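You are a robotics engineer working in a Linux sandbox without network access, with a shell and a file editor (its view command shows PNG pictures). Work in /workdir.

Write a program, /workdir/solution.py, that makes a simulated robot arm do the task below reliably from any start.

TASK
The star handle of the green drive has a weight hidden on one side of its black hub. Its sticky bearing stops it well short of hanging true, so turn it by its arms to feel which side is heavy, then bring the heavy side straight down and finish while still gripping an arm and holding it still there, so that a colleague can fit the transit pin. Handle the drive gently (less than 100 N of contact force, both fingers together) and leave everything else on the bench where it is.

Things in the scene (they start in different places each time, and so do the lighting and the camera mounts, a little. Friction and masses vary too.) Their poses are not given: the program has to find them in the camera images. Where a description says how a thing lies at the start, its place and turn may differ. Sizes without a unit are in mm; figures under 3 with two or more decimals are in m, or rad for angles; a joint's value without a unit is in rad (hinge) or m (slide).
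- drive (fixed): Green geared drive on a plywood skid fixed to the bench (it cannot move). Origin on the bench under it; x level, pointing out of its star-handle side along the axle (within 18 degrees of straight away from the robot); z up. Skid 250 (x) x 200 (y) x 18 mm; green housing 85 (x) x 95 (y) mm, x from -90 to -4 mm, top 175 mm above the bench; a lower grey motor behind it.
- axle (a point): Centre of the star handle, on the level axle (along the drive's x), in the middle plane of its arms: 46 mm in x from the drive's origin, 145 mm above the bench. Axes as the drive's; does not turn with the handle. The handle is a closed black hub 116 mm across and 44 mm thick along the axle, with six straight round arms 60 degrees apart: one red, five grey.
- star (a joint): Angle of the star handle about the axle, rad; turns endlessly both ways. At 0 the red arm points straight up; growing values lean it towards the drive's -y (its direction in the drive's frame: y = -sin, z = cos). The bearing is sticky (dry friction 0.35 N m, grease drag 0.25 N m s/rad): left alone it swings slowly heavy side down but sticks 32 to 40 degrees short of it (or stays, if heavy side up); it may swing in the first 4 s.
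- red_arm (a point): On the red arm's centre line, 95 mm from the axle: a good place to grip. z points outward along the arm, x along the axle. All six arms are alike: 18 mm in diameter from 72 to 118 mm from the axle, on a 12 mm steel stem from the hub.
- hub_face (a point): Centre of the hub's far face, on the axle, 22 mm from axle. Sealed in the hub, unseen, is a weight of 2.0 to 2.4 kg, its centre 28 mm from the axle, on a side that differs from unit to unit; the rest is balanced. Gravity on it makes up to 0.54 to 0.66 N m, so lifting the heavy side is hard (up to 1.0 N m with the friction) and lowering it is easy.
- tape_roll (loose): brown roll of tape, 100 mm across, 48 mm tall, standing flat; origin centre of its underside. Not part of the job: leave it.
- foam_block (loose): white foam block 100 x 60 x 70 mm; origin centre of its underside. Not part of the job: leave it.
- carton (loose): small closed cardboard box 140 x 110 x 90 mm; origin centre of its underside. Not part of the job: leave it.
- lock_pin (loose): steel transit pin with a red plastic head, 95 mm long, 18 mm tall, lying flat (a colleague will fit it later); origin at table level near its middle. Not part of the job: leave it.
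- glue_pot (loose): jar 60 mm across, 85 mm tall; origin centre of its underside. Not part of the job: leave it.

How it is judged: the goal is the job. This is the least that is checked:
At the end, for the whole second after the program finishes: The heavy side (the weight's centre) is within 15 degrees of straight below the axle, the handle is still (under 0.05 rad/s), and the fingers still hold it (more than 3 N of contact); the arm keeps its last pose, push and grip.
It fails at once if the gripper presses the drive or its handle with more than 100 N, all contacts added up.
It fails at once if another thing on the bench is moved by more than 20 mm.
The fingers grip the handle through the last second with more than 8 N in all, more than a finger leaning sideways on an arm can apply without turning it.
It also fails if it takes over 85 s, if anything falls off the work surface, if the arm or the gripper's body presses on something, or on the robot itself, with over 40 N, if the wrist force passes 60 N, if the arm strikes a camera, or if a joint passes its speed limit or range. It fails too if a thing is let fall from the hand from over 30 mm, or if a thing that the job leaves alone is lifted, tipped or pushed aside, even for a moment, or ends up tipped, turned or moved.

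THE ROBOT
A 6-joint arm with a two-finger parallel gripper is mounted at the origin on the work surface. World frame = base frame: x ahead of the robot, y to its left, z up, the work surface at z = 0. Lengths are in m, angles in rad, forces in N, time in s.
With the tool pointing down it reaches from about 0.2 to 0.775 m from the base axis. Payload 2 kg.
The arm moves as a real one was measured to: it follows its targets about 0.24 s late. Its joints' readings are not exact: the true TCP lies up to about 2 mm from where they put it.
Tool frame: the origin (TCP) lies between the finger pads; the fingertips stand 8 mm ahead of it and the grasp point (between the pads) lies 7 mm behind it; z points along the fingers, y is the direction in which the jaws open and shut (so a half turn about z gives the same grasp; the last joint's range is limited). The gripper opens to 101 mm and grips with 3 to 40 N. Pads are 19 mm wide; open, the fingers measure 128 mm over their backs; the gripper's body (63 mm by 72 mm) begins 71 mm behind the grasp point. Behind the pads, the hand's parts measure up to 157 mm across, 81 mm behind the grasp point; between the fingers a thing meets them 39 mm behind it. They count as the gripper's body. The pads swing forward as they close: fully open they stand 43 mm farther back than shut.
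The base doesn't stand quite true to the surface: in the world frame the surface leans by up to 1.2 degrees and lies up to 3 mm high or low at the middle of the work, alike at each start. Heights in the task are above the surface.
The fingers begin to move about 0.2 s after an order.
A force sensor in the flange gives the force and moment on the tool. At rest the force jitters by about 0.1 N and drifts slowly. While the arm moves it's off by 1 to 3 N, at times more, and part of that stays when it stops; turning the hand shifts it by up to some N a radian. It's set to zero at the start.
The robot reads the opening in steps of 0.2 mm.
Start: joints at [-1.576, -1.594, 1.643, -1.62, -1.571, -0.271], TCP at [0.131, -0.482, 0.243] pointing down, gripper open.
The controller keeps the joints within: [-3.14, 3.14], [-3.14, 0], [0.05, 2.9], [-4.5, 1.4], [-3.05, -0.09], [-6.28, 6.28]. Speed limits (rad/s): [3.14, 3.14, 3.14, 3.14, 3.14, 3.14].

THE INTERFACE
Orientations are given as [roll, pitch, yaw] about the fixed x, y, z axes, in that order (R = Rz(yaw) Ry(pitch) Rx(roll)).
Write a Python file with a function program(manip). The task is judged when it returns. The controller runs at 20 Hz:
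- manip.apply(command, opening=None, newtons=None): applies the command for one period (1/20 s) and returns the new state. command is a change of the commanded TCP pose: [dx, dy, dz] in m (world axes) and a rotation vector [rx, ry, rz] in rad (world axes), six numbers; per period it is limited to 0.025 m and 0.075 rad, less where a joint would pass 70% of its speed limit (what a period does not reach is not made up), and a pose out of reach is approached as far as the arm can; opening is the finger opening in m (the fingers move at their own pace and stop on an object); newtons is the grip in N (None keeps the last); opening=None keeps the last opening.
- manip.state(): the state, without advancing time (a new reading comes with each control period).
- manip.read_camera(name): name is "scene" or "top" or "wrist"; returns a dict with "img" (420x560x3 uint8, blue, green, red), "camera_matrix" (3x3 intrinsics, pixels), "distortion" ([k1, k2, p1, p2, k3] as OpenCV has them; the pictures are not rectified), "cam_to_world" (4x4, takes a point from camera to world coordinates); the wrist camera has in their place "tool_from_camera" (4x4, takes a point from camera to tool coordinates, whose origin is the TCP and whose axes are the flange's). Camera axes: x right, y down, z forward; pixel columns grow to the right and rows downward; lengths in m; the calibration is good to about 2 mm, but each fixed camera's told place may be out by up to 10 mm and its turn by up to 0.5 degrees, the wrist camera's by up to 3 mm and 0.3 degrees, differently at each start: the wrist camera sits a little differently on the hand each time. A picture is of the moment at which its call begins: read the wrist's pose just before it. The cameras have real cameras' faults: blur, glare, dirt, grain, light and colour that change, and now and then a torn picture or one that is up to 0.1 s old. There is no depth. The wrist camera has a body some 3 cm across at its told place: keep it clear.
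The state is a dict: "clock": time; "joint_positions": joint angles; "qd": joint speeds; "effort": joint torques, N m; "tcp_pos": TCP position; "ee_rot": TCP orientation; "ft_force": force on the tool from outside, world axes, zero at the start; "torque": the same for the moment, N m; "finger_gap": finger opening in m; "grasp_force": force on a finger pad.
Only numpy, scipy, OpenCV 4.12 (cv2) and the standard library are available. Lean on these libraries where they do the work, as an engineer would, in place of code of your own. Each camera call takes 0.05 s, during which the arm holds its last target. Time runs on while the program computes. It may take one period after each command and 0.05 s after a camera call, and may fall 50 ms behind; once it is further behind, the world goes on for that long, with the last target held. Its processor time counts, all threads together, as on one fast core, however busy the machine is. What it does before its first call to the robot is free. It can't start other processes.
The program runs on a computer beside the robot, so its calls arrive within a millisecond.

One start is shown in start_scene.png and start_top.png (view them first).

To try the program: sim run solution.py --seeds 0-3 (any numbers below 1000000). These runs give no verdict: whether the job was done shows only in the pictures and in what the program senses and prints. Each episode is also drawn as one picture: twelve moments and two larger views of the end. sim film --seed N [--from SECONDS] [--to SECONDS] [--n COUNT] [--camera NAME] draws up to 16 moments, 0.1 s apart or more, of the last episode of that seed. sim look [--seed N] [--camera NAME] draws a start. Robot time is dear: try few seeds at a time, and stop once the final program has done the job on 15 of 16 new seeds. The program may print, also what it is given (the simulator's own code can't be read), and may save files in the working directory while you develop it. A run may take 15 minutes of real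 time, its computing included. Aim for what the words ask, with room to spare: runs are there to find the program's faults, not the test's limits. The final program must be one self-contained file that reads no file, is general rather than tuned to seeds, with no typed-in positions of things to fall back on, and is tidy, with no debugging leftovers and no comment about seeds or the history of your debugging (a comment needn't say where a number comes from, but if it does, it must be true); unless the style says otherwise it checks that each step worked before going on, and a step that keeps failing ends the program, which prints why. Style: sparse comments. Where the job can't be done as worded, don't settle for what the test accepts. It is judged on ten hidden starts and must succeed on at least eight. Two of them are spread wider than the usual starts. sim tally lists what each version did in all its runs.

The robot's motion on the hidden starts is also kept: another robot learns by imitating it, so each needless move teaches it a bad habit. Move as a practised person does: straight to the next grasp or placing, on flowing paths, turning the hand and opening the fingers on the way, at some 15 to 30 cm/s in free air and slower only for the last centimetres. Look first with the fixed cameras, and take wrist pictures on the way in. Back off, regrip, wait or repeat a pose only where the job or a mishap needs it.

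View /workdir/start_scene.png

View /workdir/start_top.png

```bash
cd /workdir; ls -la; sim --help; sim run --help; nproc; python3 -c "import cv2,scipy;print(cv2.__version__,scipy.__version__)"; python3 -c "import matplotlib"
```

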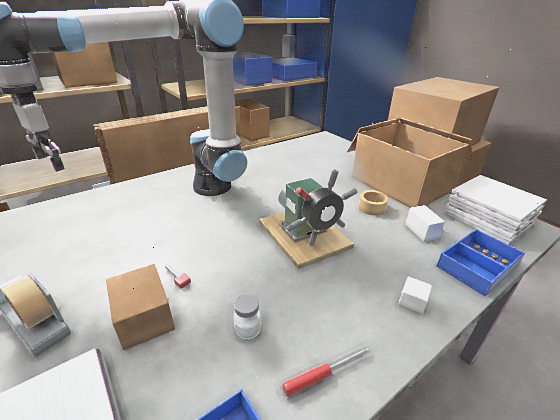

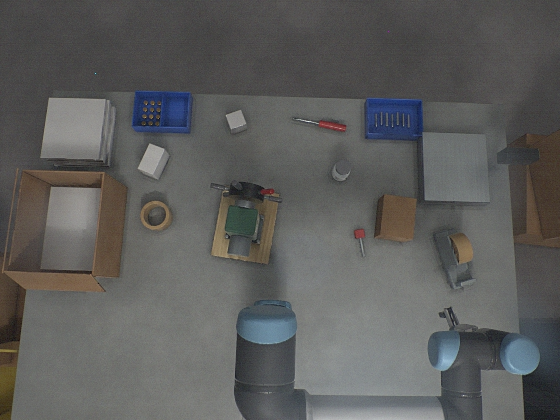

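```text
total 748
drwxr-xr-x  3 agent agent   4096 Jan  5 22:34 .
drwxr-xr-x 23 root  root    4096 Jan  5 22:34 ..
drwxr-xr-x  2 agent agent   4096 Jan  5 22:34 pics
-rw-r--r--  1 agent agent 376374 Jan  1  1970 start_scene.png
-rw-r--r--  1 agent agent 372744 Jan  1  1970 start_top.png
usage: sim [-h] {run,look,film,tally} ...

positional arguments:
  {run,look,film,tally}

options:
  -h, --help            show this help message and exit
usage: sim run [-h] [--seeds SEEDS] [--film] program

positional arguments:
  program

options:
  -h, --help     show this help message and exit
  --seeds SEEDS
  --film
4
4.12.0 1.16.1
Traceback (most recent call last):
  File "<string>", line 1, in <module>
    import matplotlib
ModuleNotFoundError: No module named 'matplotlib'
```

```bash
cd /workdir; sim look --help; sim film --help; mkdir -p data; cat > grab.py <<'E'
import numpy as np, pickle, time, os
def program(manip):
    out=[]
    s=manip.state(); print(s)
    for k in range(3):
        d={}
        for n in ("scene","top","wrist"):
            d[n]=manip.read_camera(n)
        d['s']=manip.state()
        out.append(d)
        for i in range(5): manip.apply([0]*6)
    for n in ("scene","top","wrist"):
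        print(n,{k:np.round(v,4).tolist() for k,v in d[n].items() if k!='img'})
    f='data/g_%d.pkl'%(time.time()*1000)
    pickle.dump(out,open(f,'wb')); print(f)
E
sim run grab.py --seeds 0-5; ls data pics
```

```text
usage: sim look [-h] [--seed SEED] [--camera CAMERA]

options:
  -h, --help       show this help message and exit
  --seed SEED
  --camera CAMERA
usage: sim film [-h] [--seed SEED] [--from START] [--to STOP] [--n N]
                [--camera CAMERA]

options:
  -h, --help       show this help message and exit
  --seed SEED
  --from START
  --to STOP
  --n N
  --camera CAMERA
seed 0: ran (2.5 s)
  peaks (forces smoothed over 0.04 s; joint_speed as a share of its limit): {'wrist_N': 0.02, 'joint_speed': 0.0}
  printed:
    {'clock': 0.0, 'joint_positions': array([-1.576308, -1.593912,  1.643424, -1.6203  , -1.5708  , -0.271332]), 'qd': array([ 8.72758084e-04, -6.55997777e-04, -3.03502516e-03,  2.49378270e-04,
           -1.88451362e-03, -8.70957440e-05]), 'effort': array([-1.00993827e-01, -2.07271667e+01, -2.25634833e+01, -2.43984935e+00,
            6.14314479e-03,  3.15598940e-03]), 'tcp_pos': array([ 0.13134184, -0.48242486,  0.24298785]), 'ee_rot': array([ 3.14159135e+00,  9.00663092e-06, -1.30497600e+00]), 'ft_force': array([0., 0., 0.]), 'torque': array([-4.99191770e-05, -7.02378768e-04,  4.24876221e-04]), 'grasp_force': 0.0, 'finger_gap': 0.100812}
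    scene {'camera_matrix': [[320.4075, 0.0, 281.2413], [0.0, 320.4512, 205.6675], [0.0, 0.0, 1.0]], 'distortion': [-0.033, 0.0374, 0.0003, -0.0001, -0.013], 'cam_to_world': [[0.6162, 0.427, -0.6618, 1.0552], [0.7875, -0.3201, 0.5267, -0.4661], [0.0131, -0.8457, -0.5335, 0.623], [0.0, 0.0, 0.0, 1.0]]}
    top {'camera_matrix': [[405.2242, 0.0, 279.6808], [0.0, 405.0492, 214.365], [0.0, 0.0, 1.0]], 'distortion': [-0.0074, -0.0532, -0.0006, 0.0, 0.0362], 'cam_to_world': [[-0.0276, -0.9813, 0.1906, 0.2528], [-0.9994, 0.031, 0.015, -0.0386], [-0.0206, -0.1901, -0.9816, 1.3832], [0.0, 0.0, 0.0, 1.0]]}
    wrist {'camera_matrix': [[343.5075, 0.0, 277.6713], [0.0, 342.6062, 212.4225], [0.0, 0.0, 1.0]], 'distortion': [-0.0511, 0.0548, -0.0, 0.0004, -0.0177], 'tool_from_camera': [[-0.0003, -0.9036, -0.4284, 0.0994], [1.0, -0.0, -0.0007, 0.0005], [0.0006, -0.4284, 0.9036, -0.1659], [0.0, 0.0, 0.0, 1.0]]}
    data/g_1799188527065.pkl
seed 1: ran (2.5 s)
  peaks (forces smoothed over 0.04 s; joint_speed as a share of its limit): {'wrist_N': 0.02, 'joint_speed': 0.0}
  printed:
    {'clock': 0.0, 'joint_positions': array([-1.576296, -1.593888,  1.6434  , -1.620312, -1.5708  , -0.271296]), 'qd': array([-0.00050506,  0.00031526, -0.00274116,  0.00099569,  0.00194951,
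            0.00165139]), 'effort': array([-9.92552476e-02, -2.07376799e+01, -2.25595153e+01, -2.43865872e+00,
            1.50025593e-02,  7.41503383e-03]), 'tcp_pos': array([ 0.13134756, -0.48243738,  0.24298929]), 'ee_rot': array([ 3.14158813e+00, -2.55450898e-06, -1.30500000e+00]), 'ft_force': array([0., 0., 0.]), 'torque': array([0.00814097, 0.005427  , 0.00306761]), 'grasp_force': 0.0, 'finger_gap': 0.100812}
    scene {'camera_matrix': [[320.4075, 0.0, 281.2413], [0.0, 320.4512, 205.6675], [0.0, 0.0, 1.0]], 'distortion': [-0.033, 0.0374, 0.0003, -0.0001, -0.013], 'cam_to_world': [[0.635, 0.3943, -0.6644, 1.0593], [0.7723, -0.303, 0.5583, -0.4856], [0.0188, -0.8676, -0.4969, 0.5804], [0.0, 0.0, 0.0, 1.0]]}
    top {'camera_matrix': [[405.2242, 0.0, 279.6808], [0.0, 405.0492, 214.365], [0.0, 0.0, 1.0]], 'distortion': [-0.0074, -0.0532, -0.0006, 0.0, 0.0362], 'cam_to_world': [[-0.0392, -0.9794, 0.1981, 0.2305], [-0.9988, 0.0444, 0.0217, -0.0268], [-0.03, -0.1971, -0.9799, 1.4015], [0.0, 0.0, 0.0, 1.0]]}
    wrist {'camera_matrix': [[343.5075, 0.0, 277.6713], [0.0, 342.6062, 212.4225], [0.0, 0.0, 1.0]], 'distortion': [-0.0511, 0.0548, -0.0, 0.0004, -0.0177], 'tool_from_camera': [[-0.0003, -0.9036, -0.4284, 0.0994], [1.0, -0.0, -0.0007, 0.0005], [0.0006, -0.4284, 0.9036, -0.1659], [0.0, 0.0, 0.0, 1.0]]}
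    data/g_1799188527382.pkl
seed 2: ran (2.5 s)
  peaks (forces smoothed over 0.04 s; joint_speed as a share of its limit): {'wrist_N': 0.02, 'joint_speed': 0.0}
  printed:
    {'clock': 0.0, 'joint_positions': array([-1.576284, -1.593888,  1.643412, -1.6203  , -1.570812, -0.271284]), 'qd': array([-0.00075352, -0.00092871,  0.00022727,  0.00179748,  0.00098409,
           -0.00155214]), 'effort': array([-1.00965026e-01, -2.07447469e+01, -2.25637966e+01, -2.44000917e+00,
            6.87062157e-03, -5.82606443e-03]), 'tcp_pos': array([ 0.13134948, -0.48242774,  0.24298219]), 'ee_rot': array([ 3.1415830e+00,  2.3783324e-05, -1.3050000e+00]), 'ft_force': array([0., 0., 0.]), 'torque': array([-0.00012497,  0.0011827 ,  0.00089187]), 'grasp_force': 0.0, 'finger_gap': 0.100812}
    scene {'camera_matrix': [[320.4075, 0.0, 281.2413], [0.0, 320.4512, 205.6675], [0.0, 0.0, 1.0]], 'distortion': [-0.033, 0.0374, 0.0003, -0.0001, -0.013], 'cam_to_world': [[0.6049, 0.4185, -0.6774, 1.073], [0.7962, -0.3268, 0.5091, -0.4564], [-0.0083, -0.8473, -0.531, 0.6048], [0.0, 0.0, 0.0, 1.0]]}
    top {'camera_matrix': [[405.2242, 0.0, 279.6808], [0.0, 405.0492, 214.365], [0.0, 0.0, 1.0]], 'distortion': [-0.0074, -0.0532, -0.0006, 0.0, 0.0362], 'cam_to_world': [[-0.0998, -0.9755, 0.196, 0.2456], [-0.9949, 0.101, -0.0036, -0.0119], [-0.0163, -0.1953, -0.9806, 1.4114], [0.0, 0.0, 0.0, 1.0]]}
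    wrist {'camera_matrix': [[343.5075, 0.0, 277.6713], [0.0, 342.6062, 212.4225], [0.0, 0.0, 1.0]], 'distortion': [-0.0511, 0.0548, -0.0, 0.0004, -0.0177], 'tool_from_camera': [[-0.0003, -0.9036, -0.4284, 0.0994], [1.0, -0.0, -0.0007, 0.0005], [0.0006, -0.4284, 0.9036, -0.1659], [0.0, 0.0, 0.0, 1.0]]}
    data/g_1799188527168.pkl
seed 3: ran (2.5 s)
  peaks (forces smoothed over 0.04 s; joint_speed as a share of its limit): {'wrist_N': 0.02, 'joint_speed': 0.0}
  printed:
    {'clock': 0.0, 'joint_positions': array([-1.576296, -1.5939  ,  1.6434  , -1.6203  , -1.570776, -0.271296]), 'qd': array([-0.00108164,  0.00095954, -0.00082171,  0.0021941 , -0.00061679,
           -0.00108425]), 'effort': array([-1.07675235e-01, -2.07566203e+01, -2.25656028e+01, -2.43101456e+00,
            1.06538975e-02, -1.20066077e-03]), 'tcp_pos': array([ 0.13135539, -0.48243256,  0.24299387]), 'ee_rot': array([-3.14157405e+00, -8.98603520e-06, -1.30500000e+00]), 'ft_force': array([0., 0., 0.]), 'torque': array([-0.00640893,  0.00100382,  0.00488569]), 'grasp_force': 0.0, 'finger_gap': 0.100812}
    scene {'camera_matrix': [[320.4075, 0.0, 281.2413], [0.0, 320.4512, 205.6675], [0.0, 0.0, 1.0]], 'distortion': [-0.033, 0.0374, 0.0003, -0.0001, -0.013], 'cam_to_world': [[0.6104, 0.4235, -0.6694, 1.0736], [0.7921, -0.3226, 0.5182, -0.471], [0.0035, -0.8465, -0.5324, 0.6061], [0.0, 0.0, 0.0, 1.0]]}
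    top {'camera_matrix': [[405.2242, 0.0, 279.6808], [0.0, 405.0492, 214.365], [0.0, 0.0, 1.0]], 'distortion': [-0.0074, -0.0532, -0.0006, 0.0, 0.0362], 'cam_to_world': [[0.0231, -0.9858, 0.1666, 0.2581], [-0.9995, -0.0192, 0.025, -0.0285], [-0.0214, -0.1671, -0.9857, 1.411], [0.0, 0.0, 0.0, 1.0]]}
    wrist {'camera_matrix': [[343.5075, 0.0, 277.6713], [0.0, 342.6062, 212.4225], [0.0, 0.0, 1.0]], 'distortion': [-0.0511, 0.0548, -0.0, 0.0004, -0.0177], 'tool_from_camera': [[-0.0003, -0.9036, -0.4284, 0.0994], [1.0, -0.0, -0.0007, 0.0005], [0.0006, -0.4284, 0.9036, -0.1659], [0.0, 0.0, 0.0, 1.0]]}
    data/g_1799188526566.pkl
seed 4: ran (2.5 s)
  peaks (forces smoothed over 0.04 s; joint_speed as a share of its limit): {'wrist_N': 0.02, 'joint_speed': 0.0}
  printed:
    {'clock': 0.0, 'joint_positions': array([-1.576296, -1.593888,  1.643412, -1.620288, -1.570788, -0.271296]), 'qd': array([-0.00034133,  0.00043585, -0.00160647,  0.00018925, -0.00114279,
            0.00038685]), 'effort': array([-1.02363213e-01, -2.07509675e+01, -2.25656387e+01, -2.43682982e+00,
           -2.99346567e-04, -4.43817901e-03]), 'tcp_pos': array([ 0.13135153, -0.48242545,  0.24298099]), 'ee_rot': array([-3.14157597e+00,  2.89130064e-05, -1.30500000e+00]), 'ft_force': array([0., 0., 0.]), 'torque': array([ 0.0011369 , -0.00212637,  0.00995038]), 'grasp_force': 0.0, 'finger_gap': 0.100812}
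    scene {'camera_matrix': [[320.4075, 0.0, 281.2413], [0.0, 320.4512, 205.6675], [0.0, 0.0, 1.0]], 'distortion': [-0.033, 0.0374, 0.0003, -0.0001, -0.013], 'cam_to_world': [[0.6026, 0.4027, -0.689, 1.0707], [0.7981, -0.306, 0.519, -0.4471], [-0.0018, -0.8626, -0.5058, 0.6096], [0.0, 0.0, 0.0, 1.0]]}
    top {'camera_matrix': [[405.2242, 0.0, 279.6808], [0.0, 405.0492, 214.365], [0.0, 0.0, 1.0]], 'distortion': [-0.0074, -0.0532, -0.0006, 0.0, 0.0362], 'cam_to_world': [[0.0813, -0.9767, 0.1987, 0.2324], [-0.9966, -0.0764, 0.032, -0.0405], [-0.0161, -0.2006, -0.9795, 1.4028], [0.0, 0.0, 0.0, 1.0]]}
    wrist {'camera_matrix': [[343.5075, 0.0, 277.6713], [0.0, 342.6062, 212.4225], [0.0, 0.0, 1.0]], 'distortion': [-0.0511, 0.0548, -0.0, 0.0004, -0.0177], 'tool_from_camera': [[-0.0003, -0.9036, -0.4284, 0.0994], [1.0, -0.0, -0.0007, 0.0005], [0.0006, -0.4284, 0.9036, -0.1659], [0.0, 0.0, 0.0, 1.0]]}
    data/g_1799188535947.pkl
seed 5: ran (2.5 s)
  peaks (forces smoothed over 0.04 s; joint_speed as a share of its limit): {'wrist_N': 0.02, 'joint_speed': 0.0}
  printed:
    {'clock': 0.0, 'joint_positions': array([-1.576296, -1.593912,  1.6434  , -1.620324, -1.570788, -0.27132 ]), 'qd': array([ 0.00041783,  0.00206681, -0.00201112, -0.0006997 ,  0.00039088,
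           -0.00011842]), 'effort': array([-1.01570187e-01, -2.07656615e+01, -2.25736690e+01, -2.43313458e+00,
           -2.45114758e-03,  3.68161640e-03]), 'tcp_pos': array([ 0.13135145, -0.48243939,  0.24300205]), 'ee_rot': array([ 3.14159004e+00, -4.04534880e-05, -1.30497600e+00]), 'ft_force': array([0., 0., 0.]), 'torque': array([-0.00957615, -0.00336804, -0.00081698]), 'grasp_force': 0.0, 'finger_gap': 0.100812}
    scene {'camera_matrix': [[320.4075, 0.0, 281.2413], [0.0, 320.4512, 205.6675], [0.0, 0.0, 1.0]], 'distortion': [-0.033, 0.0374, 0.0003, -0.0001, -0.013], 'cam_to_world': [[0.6205, 0.4194, -0.6627, 1.0633], [0.7839, -0.3056, 0.5405, -0.4755], [0.0241, -0.8548, -0.5184, 0.607], [0.0, 0.0, 0.0, 1.0]]}
    top {'camera_matrix': [[405.2242, 0.0, 279.6808], [0.0, 405.0492, 214.365], [0.0, 0.0, 1.0]], 'distortion': [-0.0074, -0.0532, -0.0006, 0.0, 0.0362], 'cam_to_world': [[-0.0186, -0.982, 0.1879, 0.2425], [-0.9998, 0.019, -0.0001, -0.0161], [-0.0035, -0.1879, -0.9822, 1.392], [0.0, 0.0, 0.0, 1.0]]}
    wrist {'camera_matrix': [[343.5075, 0.0, 277.6713], [0.0, 342.6062, 212.4225], [0.0, 0.0, 1.0]], 'distortion': [-0.0511, 0.0548, -0.0, 0.0004, -0.0177], 'tool_from_camera': [[-0.0003, -0.9036, -0.4284, 0.0994], [1.0, -0.0, -0.0007, 0.0005], [0.0006, -0.4284, 0.9036, -0.1659], [0.0, 0.0, 0.0, 1.0]]}
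    data/g_1799188536253.pkl
seed 0 drawn, picture: /workdir/pics/film_6_0.png
seed 1 drawn, picture: /workdir/pics/film_6_1.png
seed 2 drawn, picture: /workdir/pics/film_6_2.png
seed 3 drawn, picture: /workdir/pics/film_6_3.png
seed 4 drawn, picture: /workdir/pics/film_6_4.png
seed 5 drawn, picture: /workdir/pics/film_6_5.png
6 run
data:
g_1799188526566.pkl
g_1799188527065.pkl
g_1799188527168.pkl
g_1799188527382.pkl
g_1799188535947.pkl
g_1799188536253.pkl

pics:
film_6_0.png
film_6_1.png
film_6_2.png
film_6_3.png
film_6_4.png
film_6_5.png
```

```bash
cd /workdir; cat > mont.py <<'E'
import pickle,glob,cv2,numpy as np
rows=[]
for f in sorted(glob.glob('data/g_*')):
    d=pickle.load(open(f,'rb'))[0]
    a=cv2.resize(d['scene']['img'][130:310,210:410],None,fx=2.5,fy=2.5,interpolation=cv2.INTER_CUBIC)
    b=cv2.resize(d['top']['img'][130:310,190:310],None,fx=2.5,fy=2.5,interpolation=cv2.INTER_CUBIC)
    rows.append(np.hstack([a,b]))
cv2.imwrite('pics/m.png',np.vstack([np.hstack(rows[i:i+2]) for i in (0,2,4)]))
E
python3 mont.py; sim look --seed 7 --camera wrist
```

View /workdir/pics/m.png

View /workdir/pics/film_6_0.png

```text
picture: /workdir/pics/look_1.png
```

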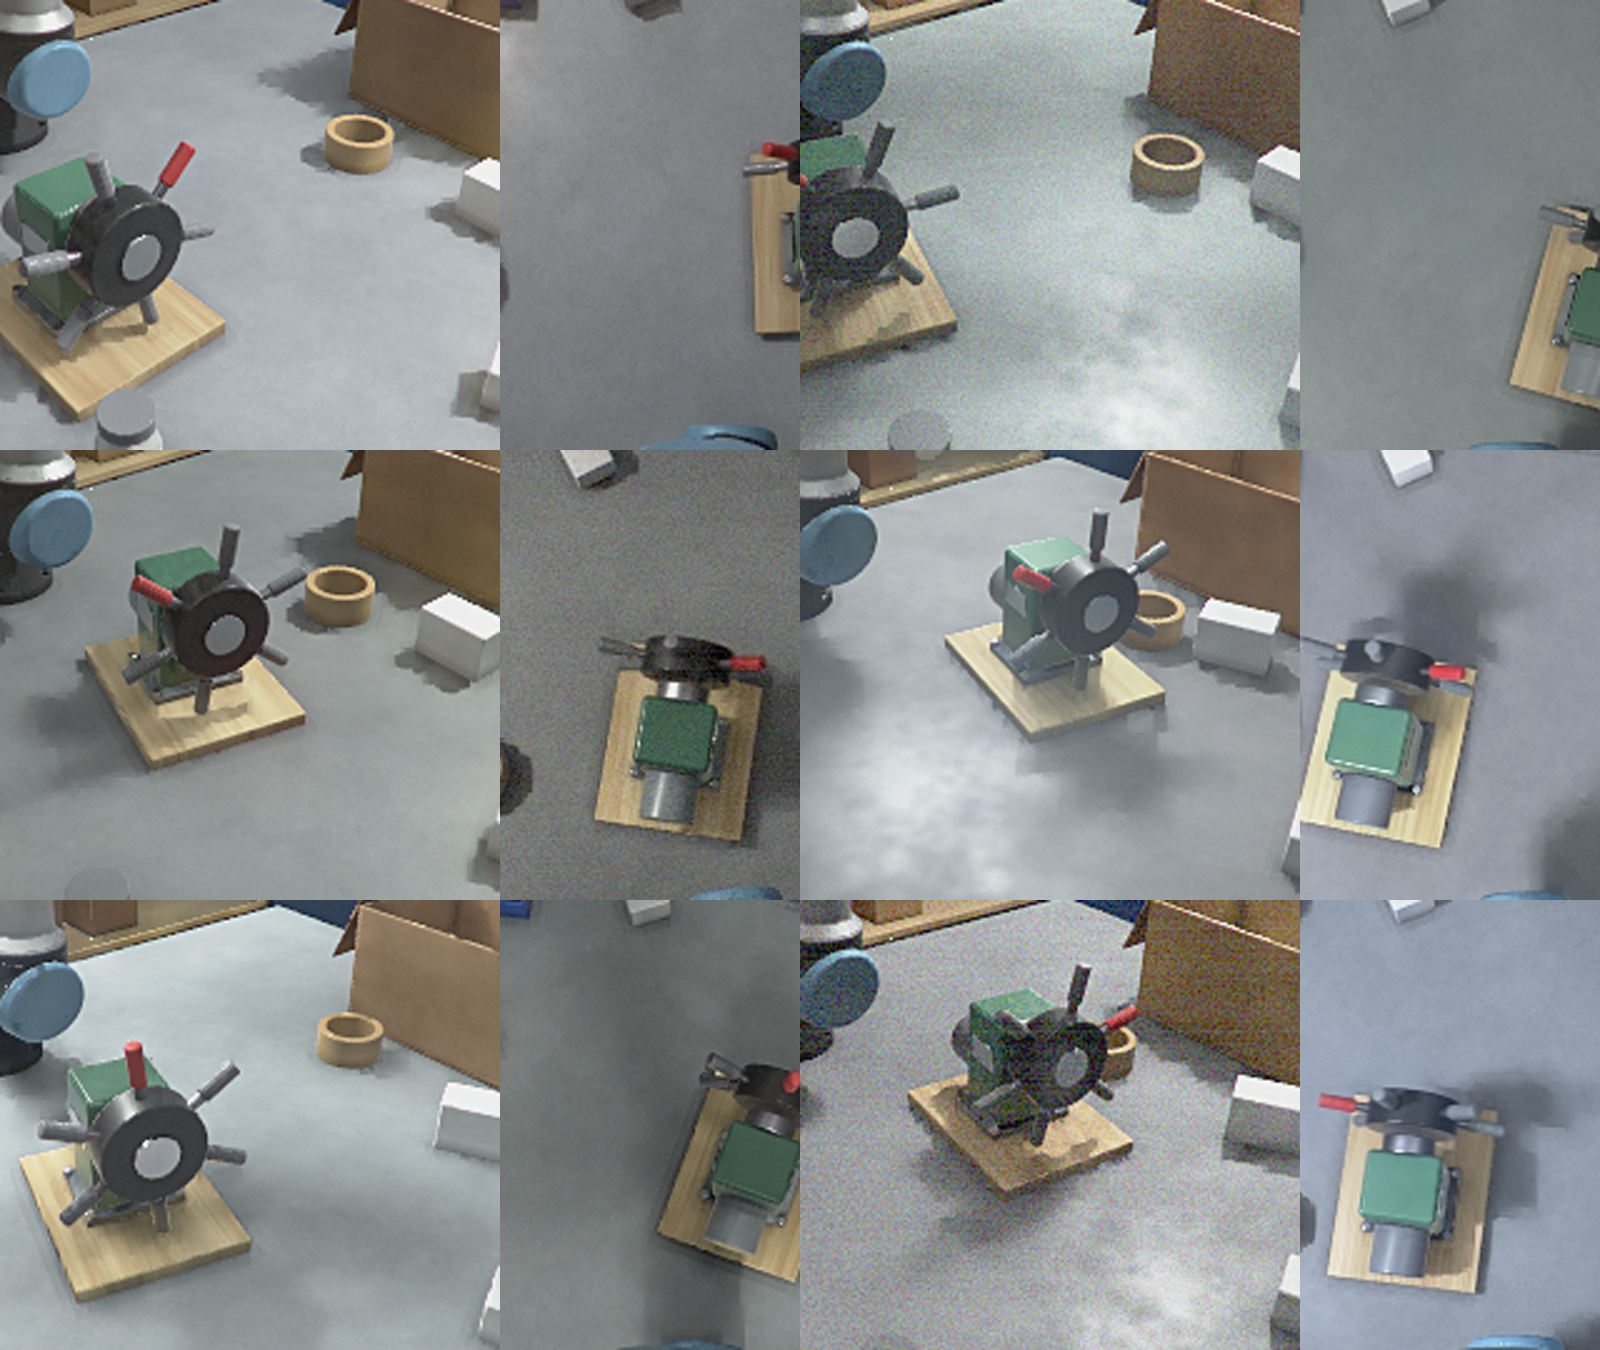

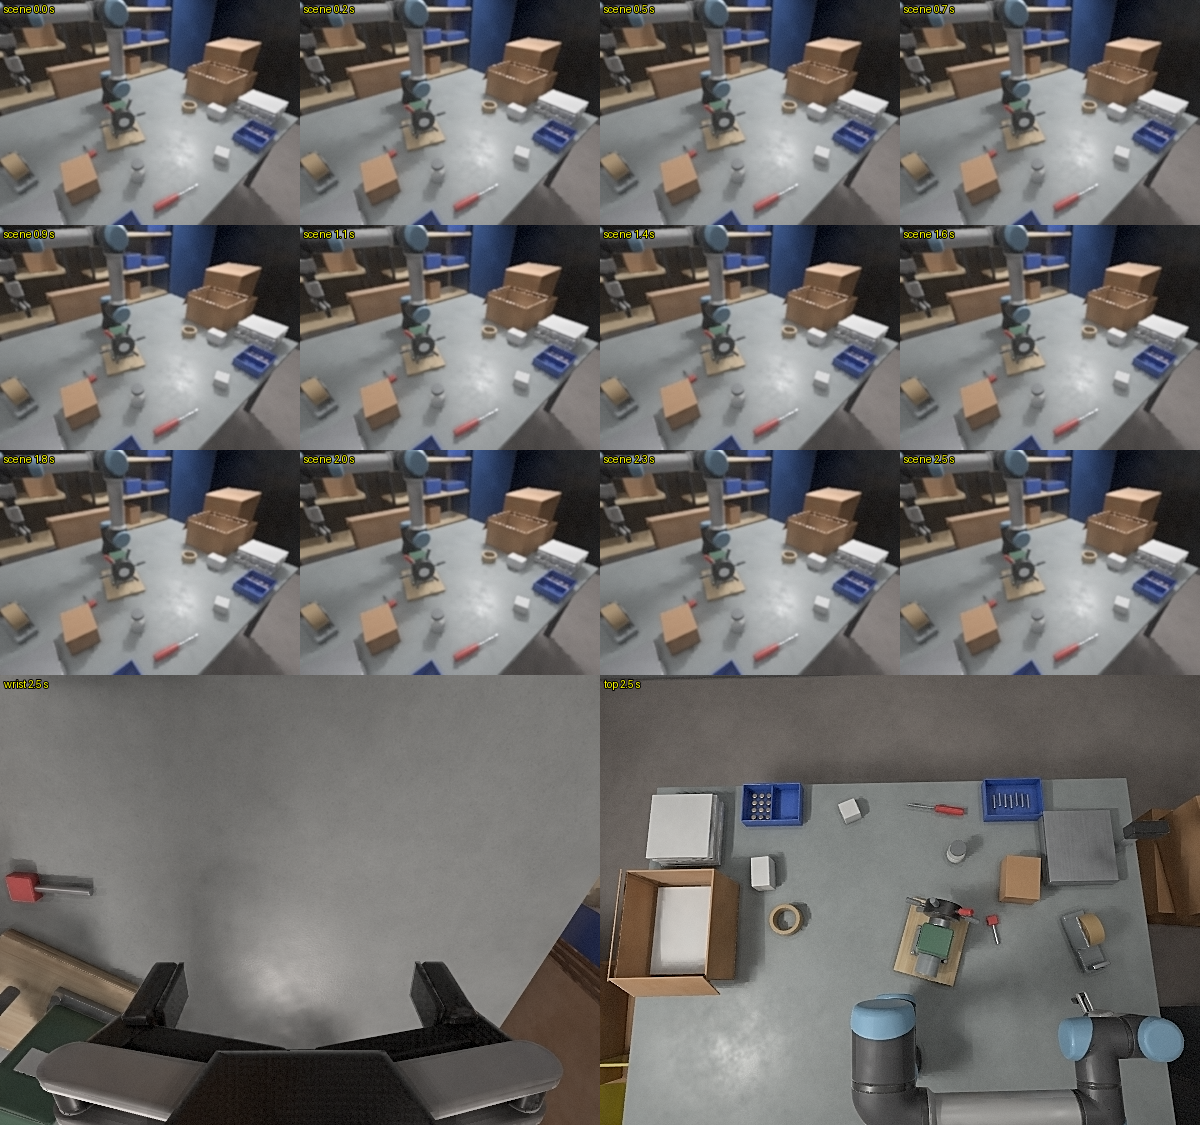

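```bash
cd /workdir; cat > exp1.py <<'E'
import numpy as np, pickle, time, cv2
from scipy.spatial.transform import Rotation as Ro
def program(manip):
    log=[];pics=[]
    def pic(n):
        s=manip.state(); c=manip.read_camera(n); pics.append((n,s,c)); return c
    c=pic('top'); pic('scene')
    im=cv2.GaussianBlur(c['img'],(0,0),1.5).astype(float)
    g=(im[...,1]-np.maximum(im[...,0],im[...,2]))/(im[...,1]+10)
    n,l,st,ce=cv2.connectedComponentsWithStats((g>0.08).astype(np.uint8))
    k=1+np.argmax(st[1:,4])
    u=cv2.undistortPoints(ce[k].reshape(1,1,2),c['camera_matrix'],np.array(c['distortion'])).ravel()
    T=c['cam_to_world']; d=T[:3,:3]@[u[0],u[1],1]; P=T[:3,3]+d*(0.17-T[2,3])/d[2]
    print(P,st[k])
    s=manip.state(); cur=[s['tcp_pos'].copy(),Ro.from_euler('xyz',s['ee_rot'])]
    def go(p,R,tag,op=None):
        s=manip.apply(np.r_[p-cur[0],(R*cur[1].inv()).as_rotvec()],op); cur[:]=[p,R]; log.append((tag,p,R.as_rotvec(),s))
    def line(p,R,T,tag,op=None):
        p0,R0=cur; rv=(R*R0.inv()).as_rotvec(); N=int(T*20)
        for i in range(1,N+1):
            a=.5-.5*np.cos(np.pi*i/N); go(p0+a*(p-p0),Ro.from_rotvec(a*rv)*R0,tag,op)
    def hold(T,op=None):
        for i in range(int(T*20)): go(*cur,'hold',op)
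    R0=Ro.from_euler('xyz',[np.pi,0,-np.pi/2])
    A=np.array([P[0]+.093,P[1],0.145])
    line(A+[0,-.08,.21],R0,3,'mv'); hold(.6); pic('wrist')
    line(A+[0,0,.19],R0,1,'mv'); hold(.6); pic('wrist'); pic('scene')
    line(A+[0,0,.14],R0,.7,'mv'); hold(.6); pic('wrist');pic('scene')
    line(A+[0,0,.2],R0,.7,'mv',0.05); hold(1);pic('wrist')
    C=A+[0,0,.1]; th=0
    for t1,T in ((.5,1.5),(-.5,3),(.5,3),(-.9,2.5),(0,5)):
        N=int(T*20)
        for i in range(1,N+1):
            a=th+(t1-th)*(.5-.5*np.cos(np.pi*i/N)); Q=Ro.from_rotvec([a,0,0])
            go(C+Q.apply([0,0,.1]),Q*R0,'arc')
        th=t1; hold(1.5)
    pickle.dump((log,pics),open('data/e1_%d.pkl'%(abs(P[1])*1e4),'wb'))
E
sim run exp1.py --seeds 1-2; cat > plot.py <<'E'
import numpy as np,cv2
COL=[(0,0,220),(0,150,0),(220,0,0),(0,160,200),(200,0,200),(100,100,100),(0,0,0)]
def panel(x,Y,title,w=800,h=220,dots=False):
    Y=np.asarray(Y,float).reshape(len(x),-1); x=np.asarray(x)
    im=np.full((h,w,3),255,np.uint8); lo,hi=np.nanmin(Y),np.nanmax(Y); hi+=1e-9
    X=50+(x-x.min())/(np.ptp(x))*(w-60); fy=lambda y:h-20-(y-lo)/(hi-lo)*(h-35)
    for v in np.linspace(lo,hi,5):
        cv2.line(im,(50,int(fy(v))),(w,int(fy(v))),(225,)*3); cv2.putText(im,'%.3g'%v,(0,int(fy(v))+4),0,.38,(0,0,0))
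    if lo<0<hi: cv2.line(im,(50,int(fy(0))),(w,int(fy(0))),(150,)*3)
    for v in np.linspace(x.min(),x.max(),11):
        xx=int(50+(v-x.min())/np.ptp(x)*(w-60)); cv2.line(im,(xx,10),(xx,h-20),(235,)*3); cv2.putText(im,'%.1f'%v,(xx-12,h-5),0,.38,(0,0,0))
    for k in range(Y.shape[1]):
        ok=np.isfinite(Y[:,k]); P=np.c_[X[ok],fy(Y[ok,k])].astype(np.int32)
        if dots:
            for p in P: cv2.circle(im,tuple(map(int,p)),1,COL[k%7],-1)
        else: cv2.polylines(im,[P],False,COL[k%7],1,cv2.LINE_AA)
    cv2.putText(im,title,(60,12),0,.45,(0,0,0)); return im
E
cat > an1.py <<'E'
import pickle,glob
from plot import *
cols=[];ims=[]
for f in sorted(glob.glob('data/e1_*')):
    log,pics=pickle.load(open(f,'rb')); S=[l[3] for l in log]; g=lambda k:np.array([s[k] for s in S]); t=g('clock')
    cols.append(np.vstack([panel(t,g('qd'),'qd'),panel(t,g('ft_force'),'F'),panel(t,g('torque'),'M'),panel(t,g('effort')[:,[0]],'eff0'),panel(t,g('effort')[:,3:],'eff3-5')]))
    ims.append(np.hstack([c['img'] for n,s,c in pics if n=='wrist']))
cv2.imwrite('pics/p.png',np.hstack(cols)); cv2.imwrite('pics/m.png',np.vstack(ims))
E
python3 an1.py
```

View /workdir/pics/p.png

View /workdir/pics/m.png

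```text
seed 1: ran (32.4 s)
  peaks (forces smoothed over 0.04 s; joint_speed as a share of its limit): {'wrist_N': 0.43, 'joint_speed': 0.36}
  printed:
    [0.39419639 0.19957205 0.17      ] [200 229  32  31 663]
seed 2: ran (32.4 s)
  peaks (forces smoothed over 0.04 s; joint_speed as a share of its limit): {'wrist_N': 0.43, 'joint_speed': 0.28}
  printed:
    [0.40763799 0.05254595 0.17      ] [244 229  33  31 831]
seed 1 drawn, picture: /workdir/pics/film_8_1.png
seed 2 drawn, picture: /workdir/pics/film_8_2.png
2 run
```

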